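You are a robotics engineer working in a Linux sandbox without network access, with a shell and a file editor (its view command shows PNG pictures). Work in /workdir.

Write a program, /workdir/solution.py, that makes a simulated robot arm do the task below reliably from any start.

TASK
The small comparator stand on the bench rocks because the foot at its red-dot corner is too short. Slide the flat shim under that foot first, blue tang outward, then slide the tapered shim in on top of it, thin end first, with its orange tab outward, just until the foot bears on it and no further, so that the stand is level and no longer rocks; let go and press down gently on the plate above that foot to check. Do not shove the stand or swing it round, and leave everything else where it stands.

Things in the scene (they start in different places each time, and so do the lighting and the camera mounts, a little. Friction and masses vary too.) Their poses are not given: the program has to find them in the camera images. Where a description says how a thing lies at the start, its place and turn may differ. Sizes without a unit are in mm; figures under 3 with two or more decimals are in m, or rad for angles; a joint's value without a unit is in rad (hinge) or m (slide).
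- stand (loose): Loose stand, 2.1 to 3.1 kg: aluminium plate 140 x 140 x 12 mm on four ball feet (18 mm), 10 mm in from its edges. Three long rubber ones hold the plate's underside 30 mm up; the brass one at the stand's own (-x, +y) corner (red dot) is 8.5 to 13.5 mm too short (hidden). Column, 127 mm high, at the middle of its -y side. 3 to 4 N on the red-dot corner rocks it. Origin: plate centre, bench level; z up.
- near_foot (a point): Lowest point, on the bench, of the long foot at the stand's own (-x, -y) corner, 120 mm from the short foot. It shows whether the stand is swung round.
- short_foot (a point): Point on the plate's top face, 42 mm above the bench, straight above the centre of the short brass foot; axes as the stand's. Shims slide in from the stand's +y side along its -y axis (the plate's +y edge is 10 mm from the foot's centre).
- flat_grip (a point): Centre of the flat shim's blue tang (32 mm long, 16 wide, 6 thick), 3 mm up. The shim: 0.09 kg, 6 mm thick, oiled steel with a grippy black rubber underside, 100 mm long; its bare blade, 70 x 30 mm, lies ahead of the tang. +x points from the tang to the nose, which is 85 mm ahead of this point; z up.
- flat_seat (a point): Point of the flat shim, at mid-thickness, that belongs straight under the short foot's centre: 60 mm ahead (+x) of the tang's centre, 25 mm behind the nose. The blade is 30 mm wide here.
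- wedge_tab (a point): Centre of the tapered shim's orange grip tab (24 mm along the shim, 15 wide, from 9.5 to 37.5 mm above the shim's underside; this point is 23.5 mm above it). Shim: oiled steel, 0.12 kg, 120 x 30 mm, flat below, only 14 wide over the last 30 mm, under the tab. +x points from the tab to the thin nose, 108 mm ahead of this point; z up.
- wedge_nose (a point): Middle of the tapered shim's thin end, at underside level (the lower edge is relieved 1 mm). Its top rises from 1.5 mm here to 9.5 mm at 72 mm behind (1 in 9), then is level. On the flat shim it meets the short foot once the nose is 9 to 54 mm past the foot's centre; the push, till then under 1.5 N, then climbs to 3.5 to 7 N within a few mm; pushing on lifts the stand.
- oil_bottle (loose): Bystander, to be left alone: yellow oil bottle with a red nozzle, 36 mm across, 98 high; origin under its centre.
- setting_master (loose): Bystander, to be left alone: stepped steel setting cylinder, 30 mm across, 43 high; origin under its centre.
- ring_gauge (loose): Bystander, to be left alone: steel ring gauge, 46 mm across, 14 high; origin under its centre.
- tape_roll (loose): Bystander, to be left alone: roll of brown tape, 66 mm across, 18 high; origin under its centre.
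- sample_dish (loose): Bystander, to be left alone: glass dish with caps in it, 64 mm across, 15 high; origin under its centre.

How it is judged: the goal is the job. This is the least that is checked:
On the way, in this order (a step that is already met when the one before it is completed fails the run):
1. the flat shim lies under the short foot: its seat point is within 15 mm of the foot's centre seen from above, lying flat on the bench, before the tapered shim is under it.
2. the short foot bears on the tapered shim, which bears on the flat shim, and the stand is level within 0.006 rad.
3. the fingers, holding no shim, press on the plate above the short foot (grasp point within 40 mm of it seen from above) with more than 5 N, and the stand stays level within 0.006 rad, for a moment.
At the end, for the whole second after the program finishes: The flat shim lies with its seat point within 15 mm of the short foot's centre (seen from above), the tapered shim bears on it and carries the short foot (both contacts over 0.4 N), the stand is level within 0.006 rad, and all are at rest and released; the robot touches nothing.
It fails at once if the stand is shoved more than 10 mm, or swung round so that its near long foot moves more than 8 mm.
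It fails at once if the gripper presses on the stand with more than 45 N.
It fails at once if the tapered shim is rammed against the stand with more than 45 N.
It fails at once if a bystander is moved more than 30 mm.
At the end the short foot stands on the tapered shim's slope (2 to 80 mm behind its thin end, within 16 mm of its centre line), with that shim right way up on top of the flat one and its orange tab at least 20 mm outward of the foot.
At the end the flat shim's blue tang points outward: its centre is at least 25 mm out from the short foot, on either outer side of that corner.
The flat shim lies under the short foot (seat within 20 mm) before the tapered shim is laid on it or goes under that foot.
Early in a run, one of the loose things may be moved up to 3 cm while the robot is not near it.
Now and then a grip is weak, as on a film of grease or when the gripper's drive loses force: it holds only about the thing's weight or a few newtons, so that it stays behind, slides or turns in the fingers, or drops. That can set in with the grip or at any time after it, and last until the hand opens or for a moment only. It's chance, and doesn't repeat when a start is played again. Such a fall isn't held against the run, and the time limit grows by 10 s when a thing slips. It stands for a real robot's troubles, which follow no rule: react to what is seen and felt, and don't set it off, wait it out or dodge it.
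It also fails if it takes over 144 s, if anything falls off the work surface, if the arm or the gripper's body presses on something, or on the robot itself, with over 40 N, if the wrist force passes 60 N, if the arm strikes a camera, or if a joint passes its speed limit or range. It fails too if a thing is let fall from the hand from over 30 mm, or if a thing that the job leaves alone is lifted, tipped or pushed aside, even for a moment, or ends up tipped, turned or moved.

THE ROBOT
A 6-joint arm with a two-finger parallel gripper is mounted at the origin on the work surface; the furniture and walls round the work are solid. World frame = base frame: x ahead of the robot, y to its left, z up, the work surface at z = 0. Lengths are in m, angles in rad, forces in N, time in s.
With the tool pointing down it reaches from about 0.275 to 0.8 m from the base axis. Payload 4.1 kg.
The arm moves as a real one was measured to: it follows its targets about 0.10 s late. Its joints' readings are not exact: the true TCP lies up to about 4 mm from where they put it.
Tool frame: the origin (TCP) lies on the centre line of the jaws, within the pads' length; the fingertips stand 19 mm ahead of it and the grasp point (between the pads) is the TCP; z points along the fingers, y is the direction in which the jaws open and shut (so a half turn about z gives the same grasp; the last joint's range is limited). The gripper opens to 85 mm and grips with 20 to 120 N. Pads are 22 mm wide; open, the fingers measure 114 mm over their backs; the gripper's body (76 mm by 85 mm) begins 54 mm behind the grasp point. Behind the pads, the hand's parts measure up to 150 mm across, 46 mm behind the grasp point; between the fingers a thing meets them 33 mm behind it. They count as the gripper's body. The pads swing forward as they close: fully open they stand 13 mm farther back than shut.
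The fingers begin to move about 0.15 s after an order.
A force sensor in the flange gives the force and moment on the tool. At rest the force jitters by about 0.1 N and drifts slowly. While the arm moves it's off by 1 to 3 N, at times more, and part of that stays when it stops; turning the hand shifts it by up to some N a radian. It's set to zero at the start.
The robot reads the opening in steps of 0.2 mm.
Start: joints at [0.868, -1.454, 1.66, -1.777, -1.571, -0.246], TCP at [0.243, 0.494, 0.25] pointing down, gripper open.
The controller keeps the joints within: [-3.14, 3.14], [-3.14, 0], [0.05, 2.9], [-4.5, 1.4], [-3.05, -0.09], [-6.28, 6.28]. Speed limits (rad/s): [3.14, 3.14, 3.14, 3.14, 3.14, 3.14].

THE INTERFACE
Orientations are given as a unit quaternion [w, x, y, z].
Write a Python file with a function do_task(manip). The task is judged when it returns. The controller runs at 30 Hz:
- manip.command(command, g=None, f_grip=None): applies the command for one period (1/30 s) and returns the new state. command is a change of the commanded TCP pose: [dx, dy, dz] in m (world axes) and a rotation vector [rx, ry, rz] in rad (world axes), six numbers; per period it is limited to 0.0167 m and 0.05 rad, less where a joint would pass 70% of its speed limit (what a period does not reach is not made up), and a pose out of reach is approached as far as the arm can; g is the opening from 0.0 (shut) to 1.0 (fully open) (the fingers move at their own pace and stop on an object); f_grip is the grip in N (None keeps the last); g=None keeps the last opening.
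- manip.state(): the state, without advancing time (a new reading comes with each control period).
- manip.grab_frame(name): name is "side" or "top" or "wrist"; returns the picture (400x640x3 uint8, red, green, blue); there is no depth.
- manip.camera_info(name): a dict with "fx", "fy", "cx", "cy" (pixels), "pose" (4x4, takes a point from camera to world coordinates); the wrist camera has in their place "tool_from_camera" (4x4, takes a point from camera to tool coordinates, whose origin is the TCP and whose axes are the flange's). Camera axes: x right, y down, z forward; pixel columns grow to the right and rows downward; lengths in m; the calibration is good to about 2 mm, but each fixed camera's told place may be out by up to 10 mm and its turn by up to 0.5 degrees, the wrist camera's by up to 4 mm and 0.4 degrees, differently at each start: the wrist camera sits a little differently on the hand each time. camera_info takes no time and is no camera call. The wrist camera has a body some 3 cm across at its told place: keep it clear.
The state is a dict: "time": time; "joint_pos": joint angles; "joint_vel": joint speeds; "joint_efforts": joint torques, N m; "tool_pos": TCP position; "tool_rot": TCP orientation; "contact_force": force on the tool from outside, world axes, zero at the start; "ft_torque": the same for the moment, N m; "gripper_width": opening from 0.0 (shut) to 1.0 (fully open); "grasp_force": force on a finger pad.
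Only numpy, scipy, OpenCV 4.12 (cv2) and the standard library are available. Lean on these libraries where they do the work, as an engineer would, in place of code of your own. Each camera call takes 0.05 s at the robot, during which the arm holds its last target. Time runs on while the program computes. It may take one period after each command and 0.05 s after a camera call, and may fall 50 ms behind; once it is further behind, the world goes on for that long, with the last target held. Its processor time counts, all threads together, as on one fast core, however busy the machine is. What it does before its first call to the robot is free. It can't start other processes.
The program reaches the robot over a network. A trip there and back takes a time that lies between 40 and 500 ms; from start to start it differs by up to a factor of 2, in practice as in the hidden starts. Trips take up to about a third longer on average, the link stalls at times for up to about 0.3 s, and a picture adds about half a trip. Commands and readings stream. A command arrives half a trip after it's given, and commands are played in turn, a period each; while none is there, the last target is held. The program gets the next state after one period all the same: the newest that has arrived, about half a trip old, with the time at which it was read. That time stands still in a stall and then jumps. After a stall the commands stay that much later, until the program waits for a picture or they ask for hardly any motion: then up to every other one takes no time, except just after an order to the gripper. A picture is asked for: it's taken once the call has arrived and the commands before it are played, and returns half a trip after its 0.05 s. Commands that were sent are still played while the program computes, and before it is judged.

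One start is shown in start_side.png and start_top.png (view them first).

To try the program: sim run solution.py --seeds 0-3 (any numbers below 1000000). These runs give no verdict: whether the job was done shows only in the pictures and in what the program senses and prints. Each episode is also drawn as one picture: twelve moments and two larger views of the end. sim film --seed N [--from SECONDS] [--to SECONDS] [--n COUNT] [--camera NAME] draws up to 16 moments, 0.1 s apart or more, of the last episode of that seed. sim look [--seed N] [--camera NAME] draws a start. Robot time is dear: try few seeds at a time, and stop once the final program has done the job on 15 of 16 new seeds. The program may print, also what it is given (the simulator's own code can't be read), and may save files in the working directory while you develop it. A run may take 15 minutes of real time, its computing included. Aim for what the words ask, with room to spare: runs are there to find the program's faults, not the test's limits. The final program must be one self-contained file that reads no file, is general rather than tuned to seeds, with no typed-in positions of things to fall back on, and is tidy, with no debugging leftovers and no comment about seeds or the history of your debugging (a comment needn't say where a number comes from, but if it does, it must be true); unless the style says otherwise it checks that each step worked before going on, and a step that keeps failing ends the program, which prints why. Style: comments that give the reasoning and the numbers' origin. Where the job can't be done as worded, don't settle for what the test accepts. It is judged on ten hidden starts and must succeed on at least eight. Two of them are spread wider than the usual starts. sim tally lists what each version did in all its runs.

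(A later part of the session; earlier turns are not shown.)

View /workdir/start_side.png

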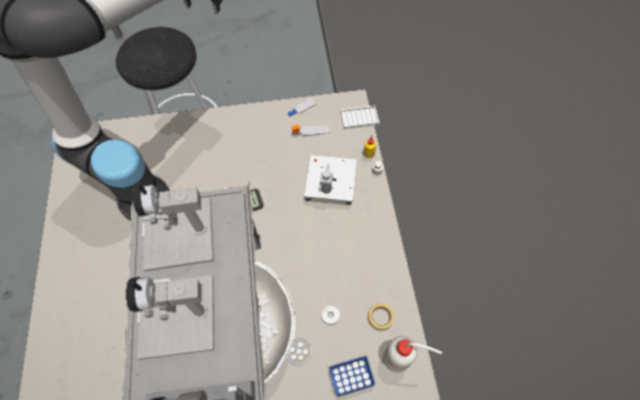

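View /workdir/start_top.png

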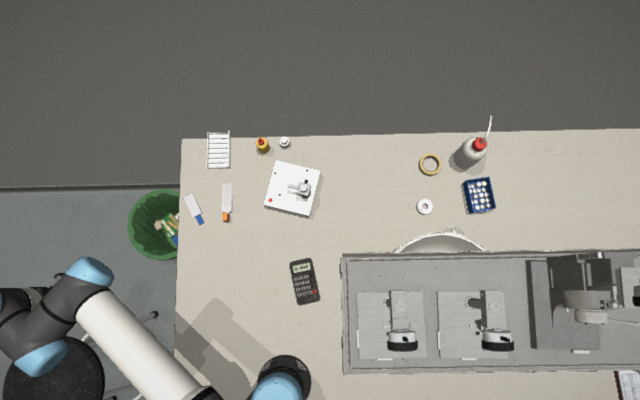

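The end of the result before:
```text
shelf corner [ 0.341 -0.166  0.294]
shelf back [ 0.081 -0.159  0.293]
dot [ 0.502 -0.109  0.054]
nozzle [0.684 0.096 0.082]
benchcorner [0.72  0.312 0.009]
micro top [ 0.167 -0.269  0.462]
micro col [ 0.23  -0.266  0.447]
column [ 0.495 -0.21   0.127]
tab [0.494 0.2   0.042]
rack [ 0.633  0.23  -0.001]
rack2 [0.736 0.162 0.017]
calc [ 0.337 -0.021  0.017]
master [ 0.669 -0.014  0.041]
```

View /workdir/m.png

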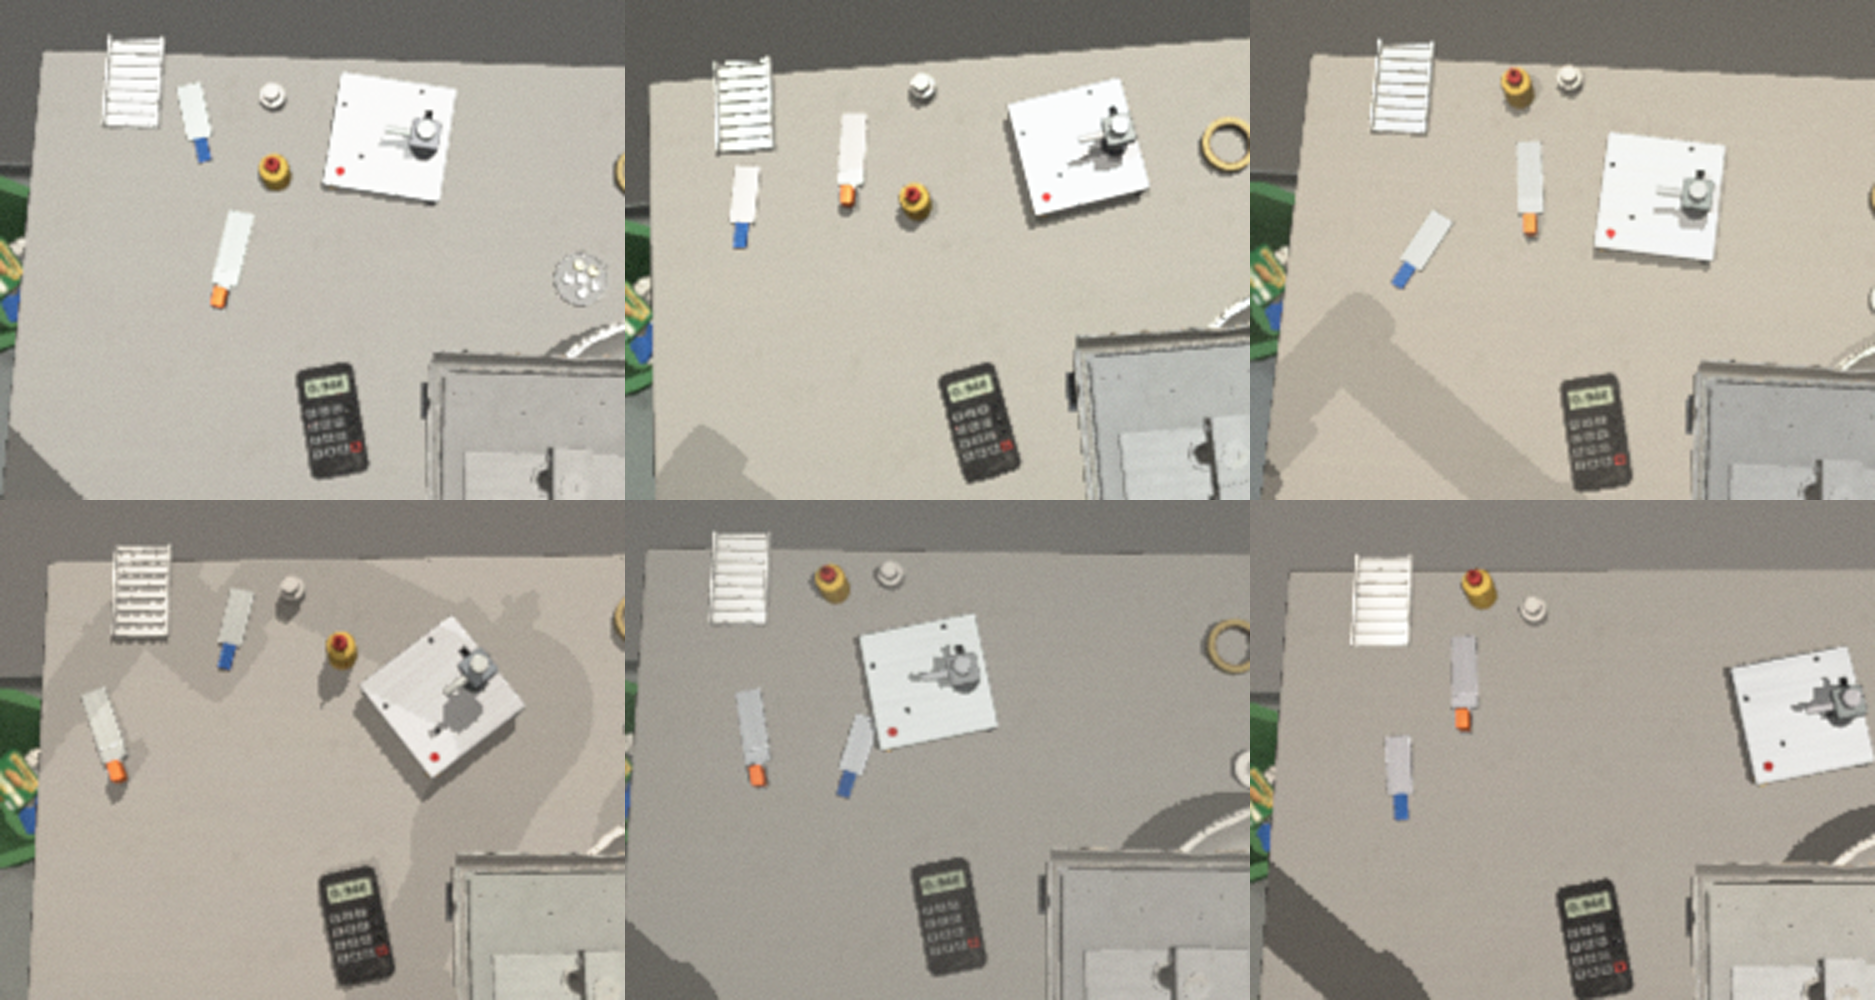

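```bash
cd /workdir; cat > surv.py <<'E'
import pickle,numpy as np,cv2
np.set_printoptions(precision=3,suppress=True)
info,fr,log=pickle.load(open('d/probe.pkl','rb'))
c=info['top'];T=c['pose'];K=np.array([[c['fx'],0,c['cx']],[0,c['fy'],c['cy']],[0,0,1]])
sift=cv2.SIFT_create(contrastThreshold=0.02)
ref=cv2.imread('d/top/0.png');k0,d0=sift.detectAndCompute(ref,None)
def plane(u,v,z):
    d=T[:3,:3]@np.linalg.inv(K)@[u,v,1];return T[:3,3]+d*(z-T[2,3])/d[2]
cams={}
for s in range(60):
    im=cv2.imread(f'd/top/{s}.png');k,d=sift.detectAndCompute(im,None)
    ms=[a for a,b in cv2.BFMatcher().knnMatch(d,d0,k=2) if a.distance<.75*b.distance]
    H,inl=cv2.findHomography(np.float32([k[a.queryIdx].pt for a in ms]),np.float32([k0[a.trainIdx].pt for a in ms]),cv2.RANSAC,3)
    w=cv2.warpPerspective(im,H,(640,400));cv2.imwrite(f'd/top/w{s}.png',w)
    h=cv2.cvtColor(w,cv2.COLOR_BGR2HSV);m=(((h[...,0]<5)|(h[...,0]>172))&(h[...,1]>110)).astype('u1');m[:160]=0;m[250:]=0;m[:,:255]=0;m[:,410:]=0
    n,l,st,ce=cv2.connectedComponentsWithStats(m)
    g=cv2.blur(h[...,1],(11,11))
    c_=[i for i in range(1,n) if g[int(ce[i][1]),int(ce[i][0])]<70]
    print(s,inl.sum(),[plane(*ce[i],.042)[:2] for i in c_])
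E
python3 surv.py
```

```bash
cd /workdir; cat > probe2.py <<'E'
import numpy as np, cv2, pickle, time
from scipy.spatial.transform import Rotation as Rot
np.set_printoptions(precision=4,suppress=True)
def R(q): return Rot.from_quat([q[1],q[2],q[3],q[0]]).as_matrix()
def do_task(m):
    s=m.state()
    info={n:m.camera_info(n) for n in('top','side','wrist')}
    fr=[]
    def grab(n):
        im=m.grab_frame(n); s=m.state(); fr.append((n,im,s)); print(n,s['time'],s['tool_pos'],s['joint_pos'],s['contact_force'])
    grab('top');grab('side')
    P=np.array(s['tool_pos']);Q=R(s['tool_rot'])
    log=[]
    def go(p,Rt,T,g=None):
        nonlocal P,Q
        n=int(T*30); dp=np.array(p)-P; dr=Rot.from_matrix(Rt@Q.T).as_rotvec()
        u=np.linspace(0,1,n+1); u=u*u*(3-2*u)
        for d in np.diff(u): log.append(m.command(np.r_[dp*d,dr*d],g))
        for i in range(8): log.append(m.command(np.zeros(6)))
        P=np.array(p);Q=Rt
    def down(yaw,b=0):
        c,s=np.cos(yaw),np.sin(yaw)
        return np.array([[c,s,0],[s,-c,0],[0,0,-1]])@Rot.from_rotvec([0,b,0]).as_matrix()
    go([0.5,0.12,0.16],down(0),2); grab('wrist')
    go([0.5,-0.03,0.14],down(-1.57),2,0.2); grab('wrist');grab('top');grab('side')
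    go([0.5,0.0,0.16],down(-1.9,0.9),2); grab('wrist');grab('top');grab('side')
    go([0.45,0.05,0.2],down(-2.2,1.35),1.5); grab('wrist')
    go([0.3,0.1,0.25],down(-1.7,1.35),1.5); grab('wrist')
    pickle.dump((info,fr,log),open('d/probe2.pkl','wb'))
E
sim run probe2.py --seeds 0; python3 -c "
import pickle,cv2,numpy as np
info,fr,log=pickle.load(open('d/probe2.pkl','rb'))
f=[x[1] for x in fr[2:]]
cv2.imwrite('m.png',np.vstack([np.hstack(f[i:i+3]) for i in (0,3,6)])[:,:,::-1])"
```

View /workdir/m.png

```text
0 928 [array([ 0.51 , -0.107])]
1 186 [array([ 0.45 , -0.154])]
2 172 [array([ 0.551, -0.057])]
3 222 [array([ 0.441, -0.125])]
4 172 [array([ 0.486, -0.019])]
5 117 [array([0.531, 0.013])]
6 119 [array([ 0.516, -0.05 ])]
7 199 [array([ 0.515, -0.177])]
8 155 [array([ 0.561, -0.133])]
9 119 [array([ 0.466, -0.045])]
10 183 [array([ 0.5  , -0.207])]
11 157 [array([ 0.56 , -0.196])]
12 164 [array([ 0.578, -0.058])]
13 185 [array([ 0.586, -0.148])]
14 153 [array([ 0.478, -0.258])]
15 123 [array([ 0.522, -0.027])]
16 134 [array([ 0.435, -0.081])]
17 224 [array([ 0.512, -0.056])]
18 150 [array([ 0.491, -0.071])]
19 136 [array([ 0.526, -0.154])]
20 85 [array([ 0.539, -0.1  ])]
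21 131 [array([ 0.548, -0.173])]
22 162 [array([ 0.542, -0.146])]
23 135 [array([ 0.58 , -0.156])]
24 151 [array([ 0.558, -0.204])]
25 137 [array([ 0.474, -0.163])]
26 131 [array([ 0.42 , -0.143])]
27 150 [array([ 0.518, -0.079])]
28 135 [array([ 0.452, -0.038])]
29 188 [array([ 0.477, -0.111])]
30 108 [array([ 0.499, -0.137])]
31 121 [array([ 0.542, -0.158])]
32 159 [array([0.579, 0.013])]
33 103 [array([ 0.536, -0.06 ])]
34 156 [array([ 0.43 , -0.063])]
35 217 [array([ 0.44 , -0.129])]
36 150 [array([ 0.519, -0.064])]
37 227 [array([ 0.49 , -0.212])]
38 137 [array([ 0.491, -0.233])]
39 162 [array([ 0.578, -0.136])]
40 145 [array([ 0.556, -0.079])]
41 207 [array([ 0.442, -0.124])]
42 114 [array([ 0.543, -0.195])]
43 184 [array([ 0.501, -0.186])]
44 154 [array([ 0.475, -0.151])]
45 140 [array([ 0.5  , -0.046])]
46 134 [array([ 0.504, -0.256])]
47 166 [array([ 0.454, -0.009])]
48 182 [array([ 0.429, -0.119])]
49 163 [array([ 0.441, -0.063])]
50 230 [array([ 0.488, -0.094])]
51 177 [array([ 0.461, -0.082])]
52 163 [array([ 0.581, -0.163])]
53 113 [array([ 0.51 , -0.104])]
54 175 [array([ 0.494, -0.055])]
55 145 [array([ 0.552, -0.129])]
56 199 [array([ 0.573, -0.18 ])]
57 156 [array([ 0.572, -0.205])]
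58 173 [array([0.496, 0.01 ])]
59 198 [array([ 0.514, -0.168])]
```

```text
seed 0: ran (20.33 s)
  peaks (forces smoothed over 0.04 s; joint_speed as a share of its limit): {'wrist_N': 0.89, 'joint_speed': 0.3}
  printed:
    top 0.525 [0.2426 0.4936 0.2503] [ 0.8679 -1.4535  1.66   -1.7772 -1.5708 -0.2461] [-0.0297 -0.0293 -0.1956]
    side 1.3167 [0.2426 0.4936 0.2503] [ 0.8679 -1.4535  1.6601 -1.7773 -1.5708 -0.2461] [ 0.0283 -0.0498 -0.167 ]
    wrist 4.3833 [0.5  0.12 0.16] [-0.0281 -1.4675  1.9198 -2.0232 -1.5708 -0.028 ] [ 3.1028 -2.7702 -0.0707]
    wrist 7.4583 [ 0.5  -0.03  0.14] [-0.3307 -1.4749  1.9857 -2.0816 -1.5708  1.2393] [-0.2129 -8.3816  0.0814]
    top 8.225 [ 0.5  -0.03  0.14] [-0.3307 -1.4749  1.9857 -2.0815 -1.5708  1.2393] [ 0.1381 -8.583   0.0001]
    side 9.0333 [ 0.5  -0.03  0.14] [-0.3307 -1.4749  1.9858 -2.0816 -1.5708  1.2394] [ 0.1621 -8.3852  0.0295]
    wrist 12.1083 [0.5  0.   0.16] [ 0.0954 -1.2063  1.7295 -1.6151 -2.3657  2.1996] [-0.5092 -7.996   3.3261]
    top 12.8917 [0.5  0.   0.16] [ 0.0954 -1.2063  1.7295 -1.6152 -2.3657  2.1997] [-0.654  -7.9489  3.392 ]
    side 13.6583 [0.5  0.   0.16] [ 0.0954 -1.2063  1.7295 -1.6151 -2.3657  2.1997] [-0.3151 -8.0067  3.4421]
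    wrist 16.2083 [0.45 0.05 0.2 ] [ 0.1894 -0.9566  1.3742 -0.7159 -2.3005  2.9396] [-0.8911 -6.0498  4.1785]
    wrist 18.7917 [0.3  0.1  0.25] [ 0.5232 -1.3856  1.8661 -0.8347 -2.4581  2.8625] [ 0.5899 -6.7431  4.4446]
seed 0 drawn, picture: /workdir/pics/film_2_0.png
1 run
```

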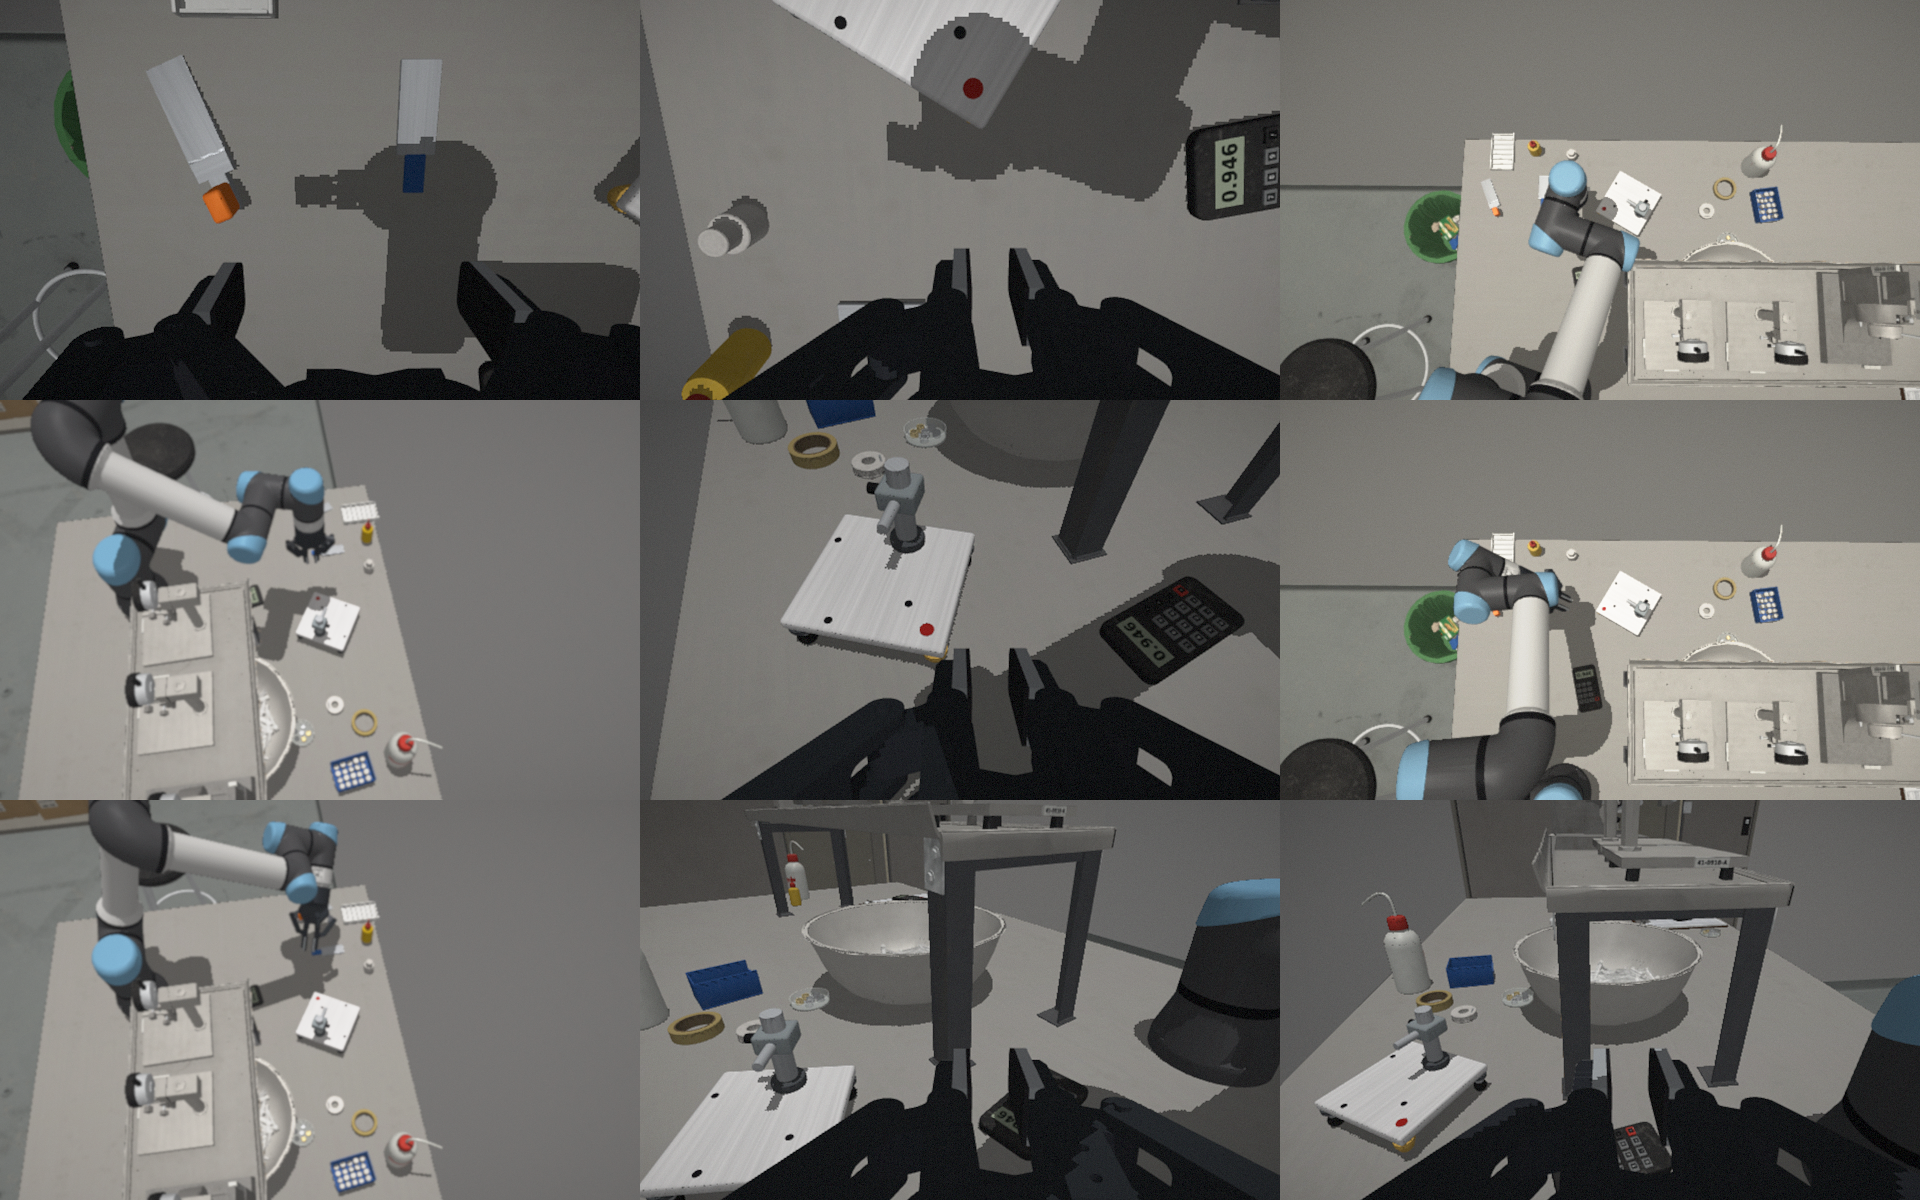

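```bash
cd /workdir; python3 -c "
import pickle,cv2,numpy as np
info,fr,log=pickle.load(open('d/probe2.pkl','rb'))
f=[cv2.resize(fr[i][1],None,fx=3,fy=3,interpolation=cv2.INTER_CUBIC) for i in (9,10)]
cv2.imwrite('m.png',cv2.convertScaleAbs(np.vstack([f[0][:800],f[1][:800]])[:,:,::-1],alpha=1.6))
f=[cv2.resize(fr[i][1],None,fx=3,fy=3,interpolation=cv2.INTER_CUBIC) for i in (3,6)]
cv2.imwrite('m2.png',np.vstack([f[0][:600],f[1][:1000]])[:,:,::-1])
"
```

View /workdir/m.png

View /workdir/m2.png

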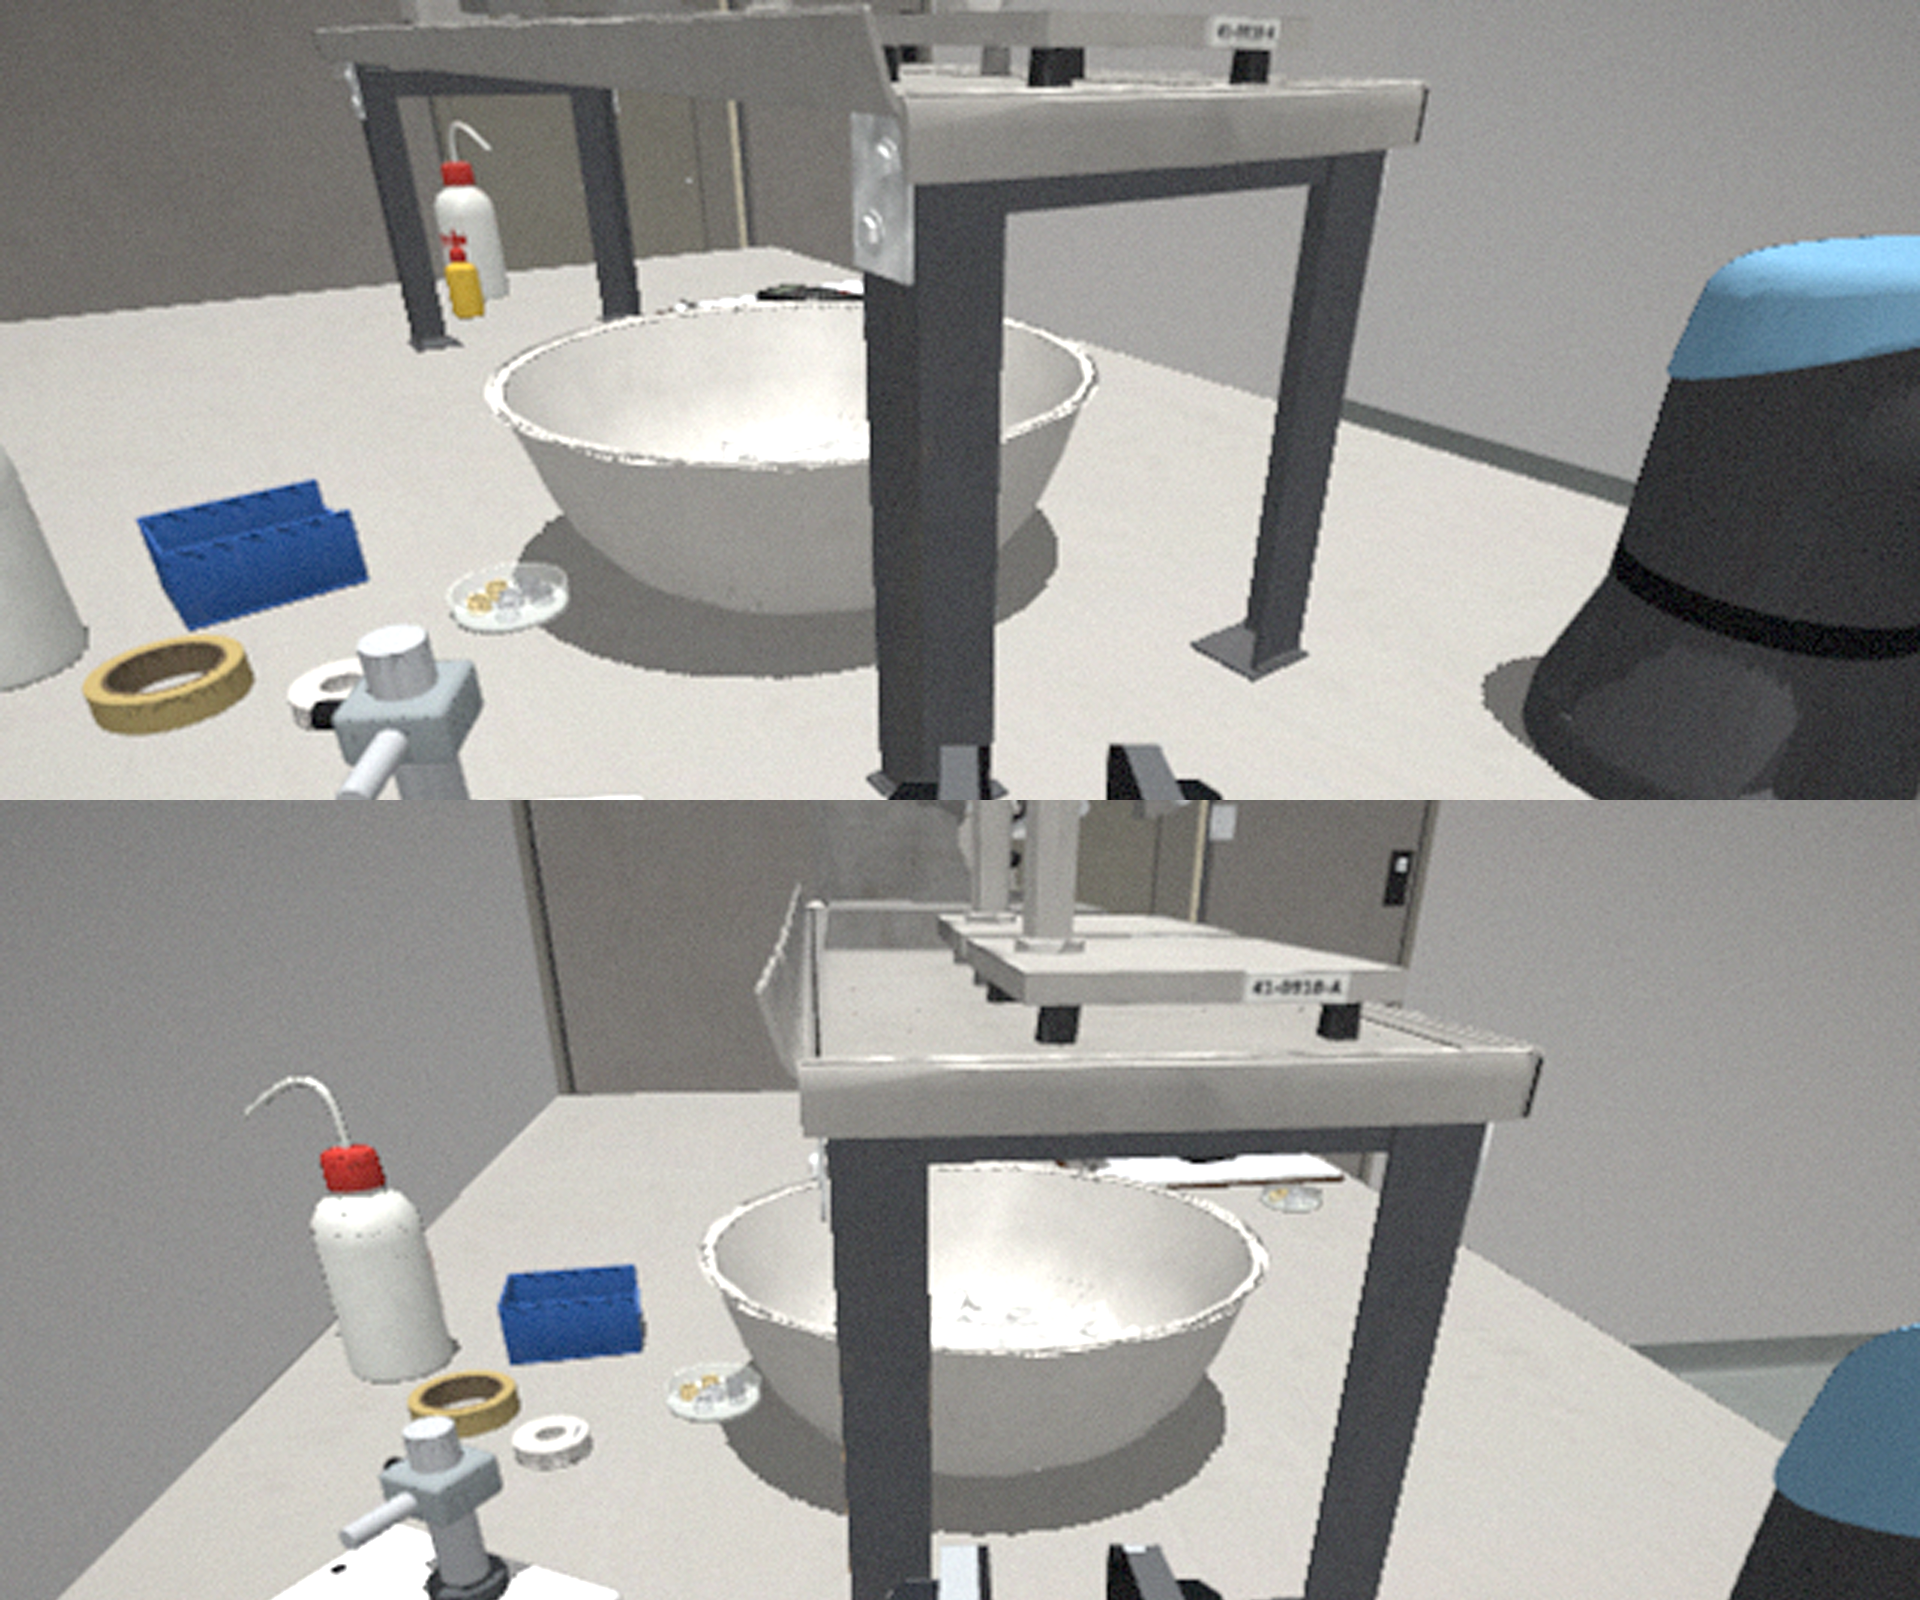

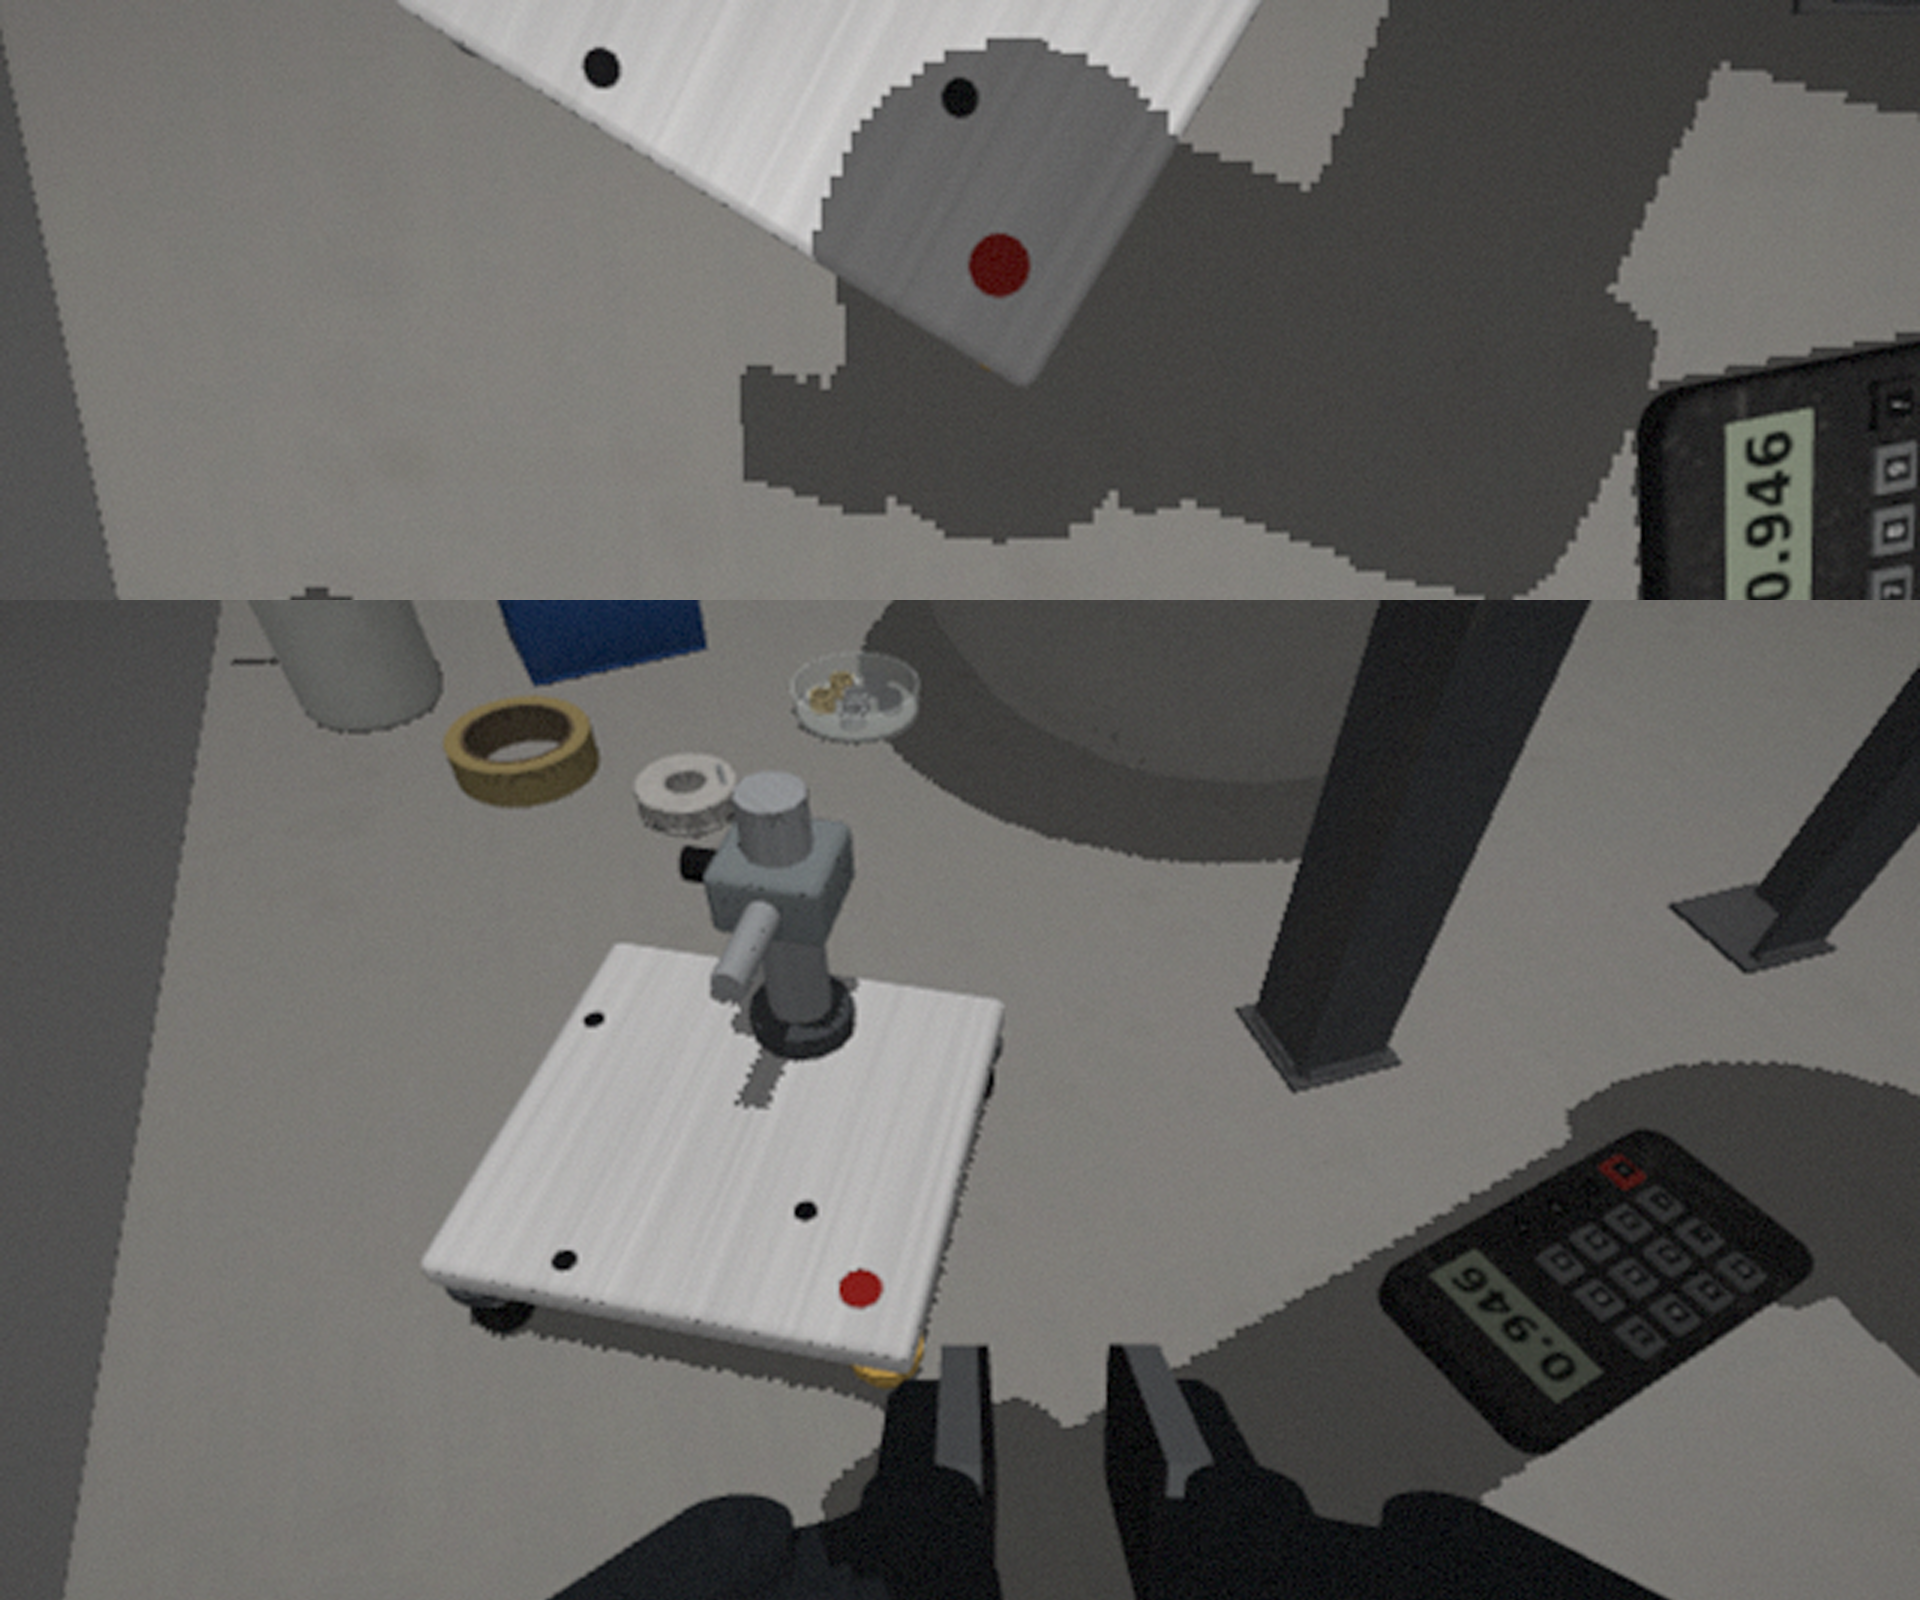

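```bash
cd /workdir; cat > tri2.py <<'E'
import pickle,numpy as np,cv2
from scipy.spatial.transform import Rotation as Rot
np.set_printoptions(precision=4,suppress=True)
info,fr,log=pickle.load(open('d/probe2.pkl','rb'))
c=info['wrist']
def ray(i,u,v):
    s=fr[i][2];q=s['tool_rot'];T=np.eye(4);T[:3,:3]=Rot.from_quat([*q[1:],q[0]]).as_matrix();T[:3,3]=s['tool_pos'];T=T@c['tool_from_camera']
    u=(u-1)/3;v=(v-1)/3
    d=T[:3,:3]@[(u-c['cx'])/c['fx'],(v-c['cy'])/c['fy'],1];return T[:3,3],d/np.linalg.norm(d)
def tri(*rs):
    A=0;B=0
    for o,d in rs:
        M=np.eye(3)-np.outer(d,d);A=A+M;B=B+M@o
    return np.linalg.solve(A,B)
def pl(r,z): return r[0]+r[1]*(z-r[0][2])/r[1][2]
for n,a,b in[('lip',(866,8),(758,992)),('top corner',(905,97),(803,1066)),('low',(912,186),(803,1135)),('back',(1424,86),(1540,1052)),('col',(393,642),(432,1428)),('label',(1245,32),(1298,988))]: print(n,tri(ray(9,*a),ray(10,a and b[0],b[1]-800)))
for n,a,b in[('dot',(999,265),(860,1288)),('h1',(959,97),(805,1210)),('h2',(601,67),(564,1260)),('corner',(1025,385),(915,1358))]: print(n,tri(ray(3,*a),ray(6,b[0],b[1]-600)),pl(ray(3,*a),.042),pl(ray(6,b[0],b[1]-600),.042))
C=np.array([pl(ray(6,u,v-600),.042)[:2] for u,v in[(915,1360),(421,1262),(616,942),(1004,1000)]]);print(C,np.linalg.norm(C-np.roll(C,1,0),axis=1))
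H=cv2.getPerspectiveTransform(C.astype('f4'),np.float32([[-70,70],[70,70],[70,-70],[-70,-70]]))
P=np.array([pl(ray(6,u,v-600),.042)[:2] for u,v in[(860,1288),(805,1210),(564,1260),(593,1019),(802,1020)]])
print(cv2.perspectiveTransform(P[None],H))
r=tri(ray(6,725,985-600),ray(10,345,1535-800));print('rod tip',r,cv2.perspectiveTransform(r[None,None,:2],H))
print('leg',pl(ray(6,1297,490),0),pl(ray(6,1238,410),0),pl(ray(6,1398,460),0))
print('calc',[pl(ray(6,u,v-600),0.012) for u,v in [(1380,1295),(1535,1445),(1812,1260),(1645,1130)]])
E
python3 tri2.py
```

```text
lip [ 0.3436 -0.1618  0.2999]
top corner [ 0.3312 -0.1621  0.277 ]
low [ 0.3325 -0.158   0.2541]
back [ 0.0705 -0.1615  0.2753]
col [ 0.4959 -0.211   0.1251]
label [ 0.151  -0.1922  0.2948]
dot [ 0.505  -0.1062  0.0409] [ 0.5042 -0.106   0.042 ] [ 0.5059 -0.1055  0.042 ]
h1 [ 0.5129 -0.137   0.0405] [ 0.5122 -0.1366  0.042 ] [ 0.5138 -0.136   0.042 ]
h2 [ 0.5811 -0.1423  0.0399] [ 0.5801 -0.1418  0.042 ] [ 0.5811 -0.1408  0.042 ]
corner [ 0.498  -0.0824  0.0381] [ 0.4987 -0.0827  0.042 ] [ 0.498  -0.0803  0.042 ]
[[ 0.4982 -0.0797]
 [ 0.6186 -0.153 ]
 [ 0.549  -0.2711]
 [ 0.43   -0.1993]] [0.1377 0.141  0.1371 0.1389]
[[[-50.6948  51.8287]
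  [-28.7858  29.7119]
  [ 31.6258  60.7862]
  [ 62.2108 -31.1502]
  [ -5.9524 -45.7846]]]
rod tip [ 0.5196 -0.166   0.1036] [[[-8.7864  6.7778]]]
leg [ 0.3283 -0.1623  0.    ] [ 0.3292 -0.2069  0.    ] [ 0.285  -0.1635  0.    ]
calc [array([ 0.3543, -0.0709,  0.012 ]), array([ 0.3399, -0.0147,  0.012 ]), array([ 0.2204, -0.0386,  0.012 ]), array([ 0.2336, -0.099 ,  0.012 ])]
```

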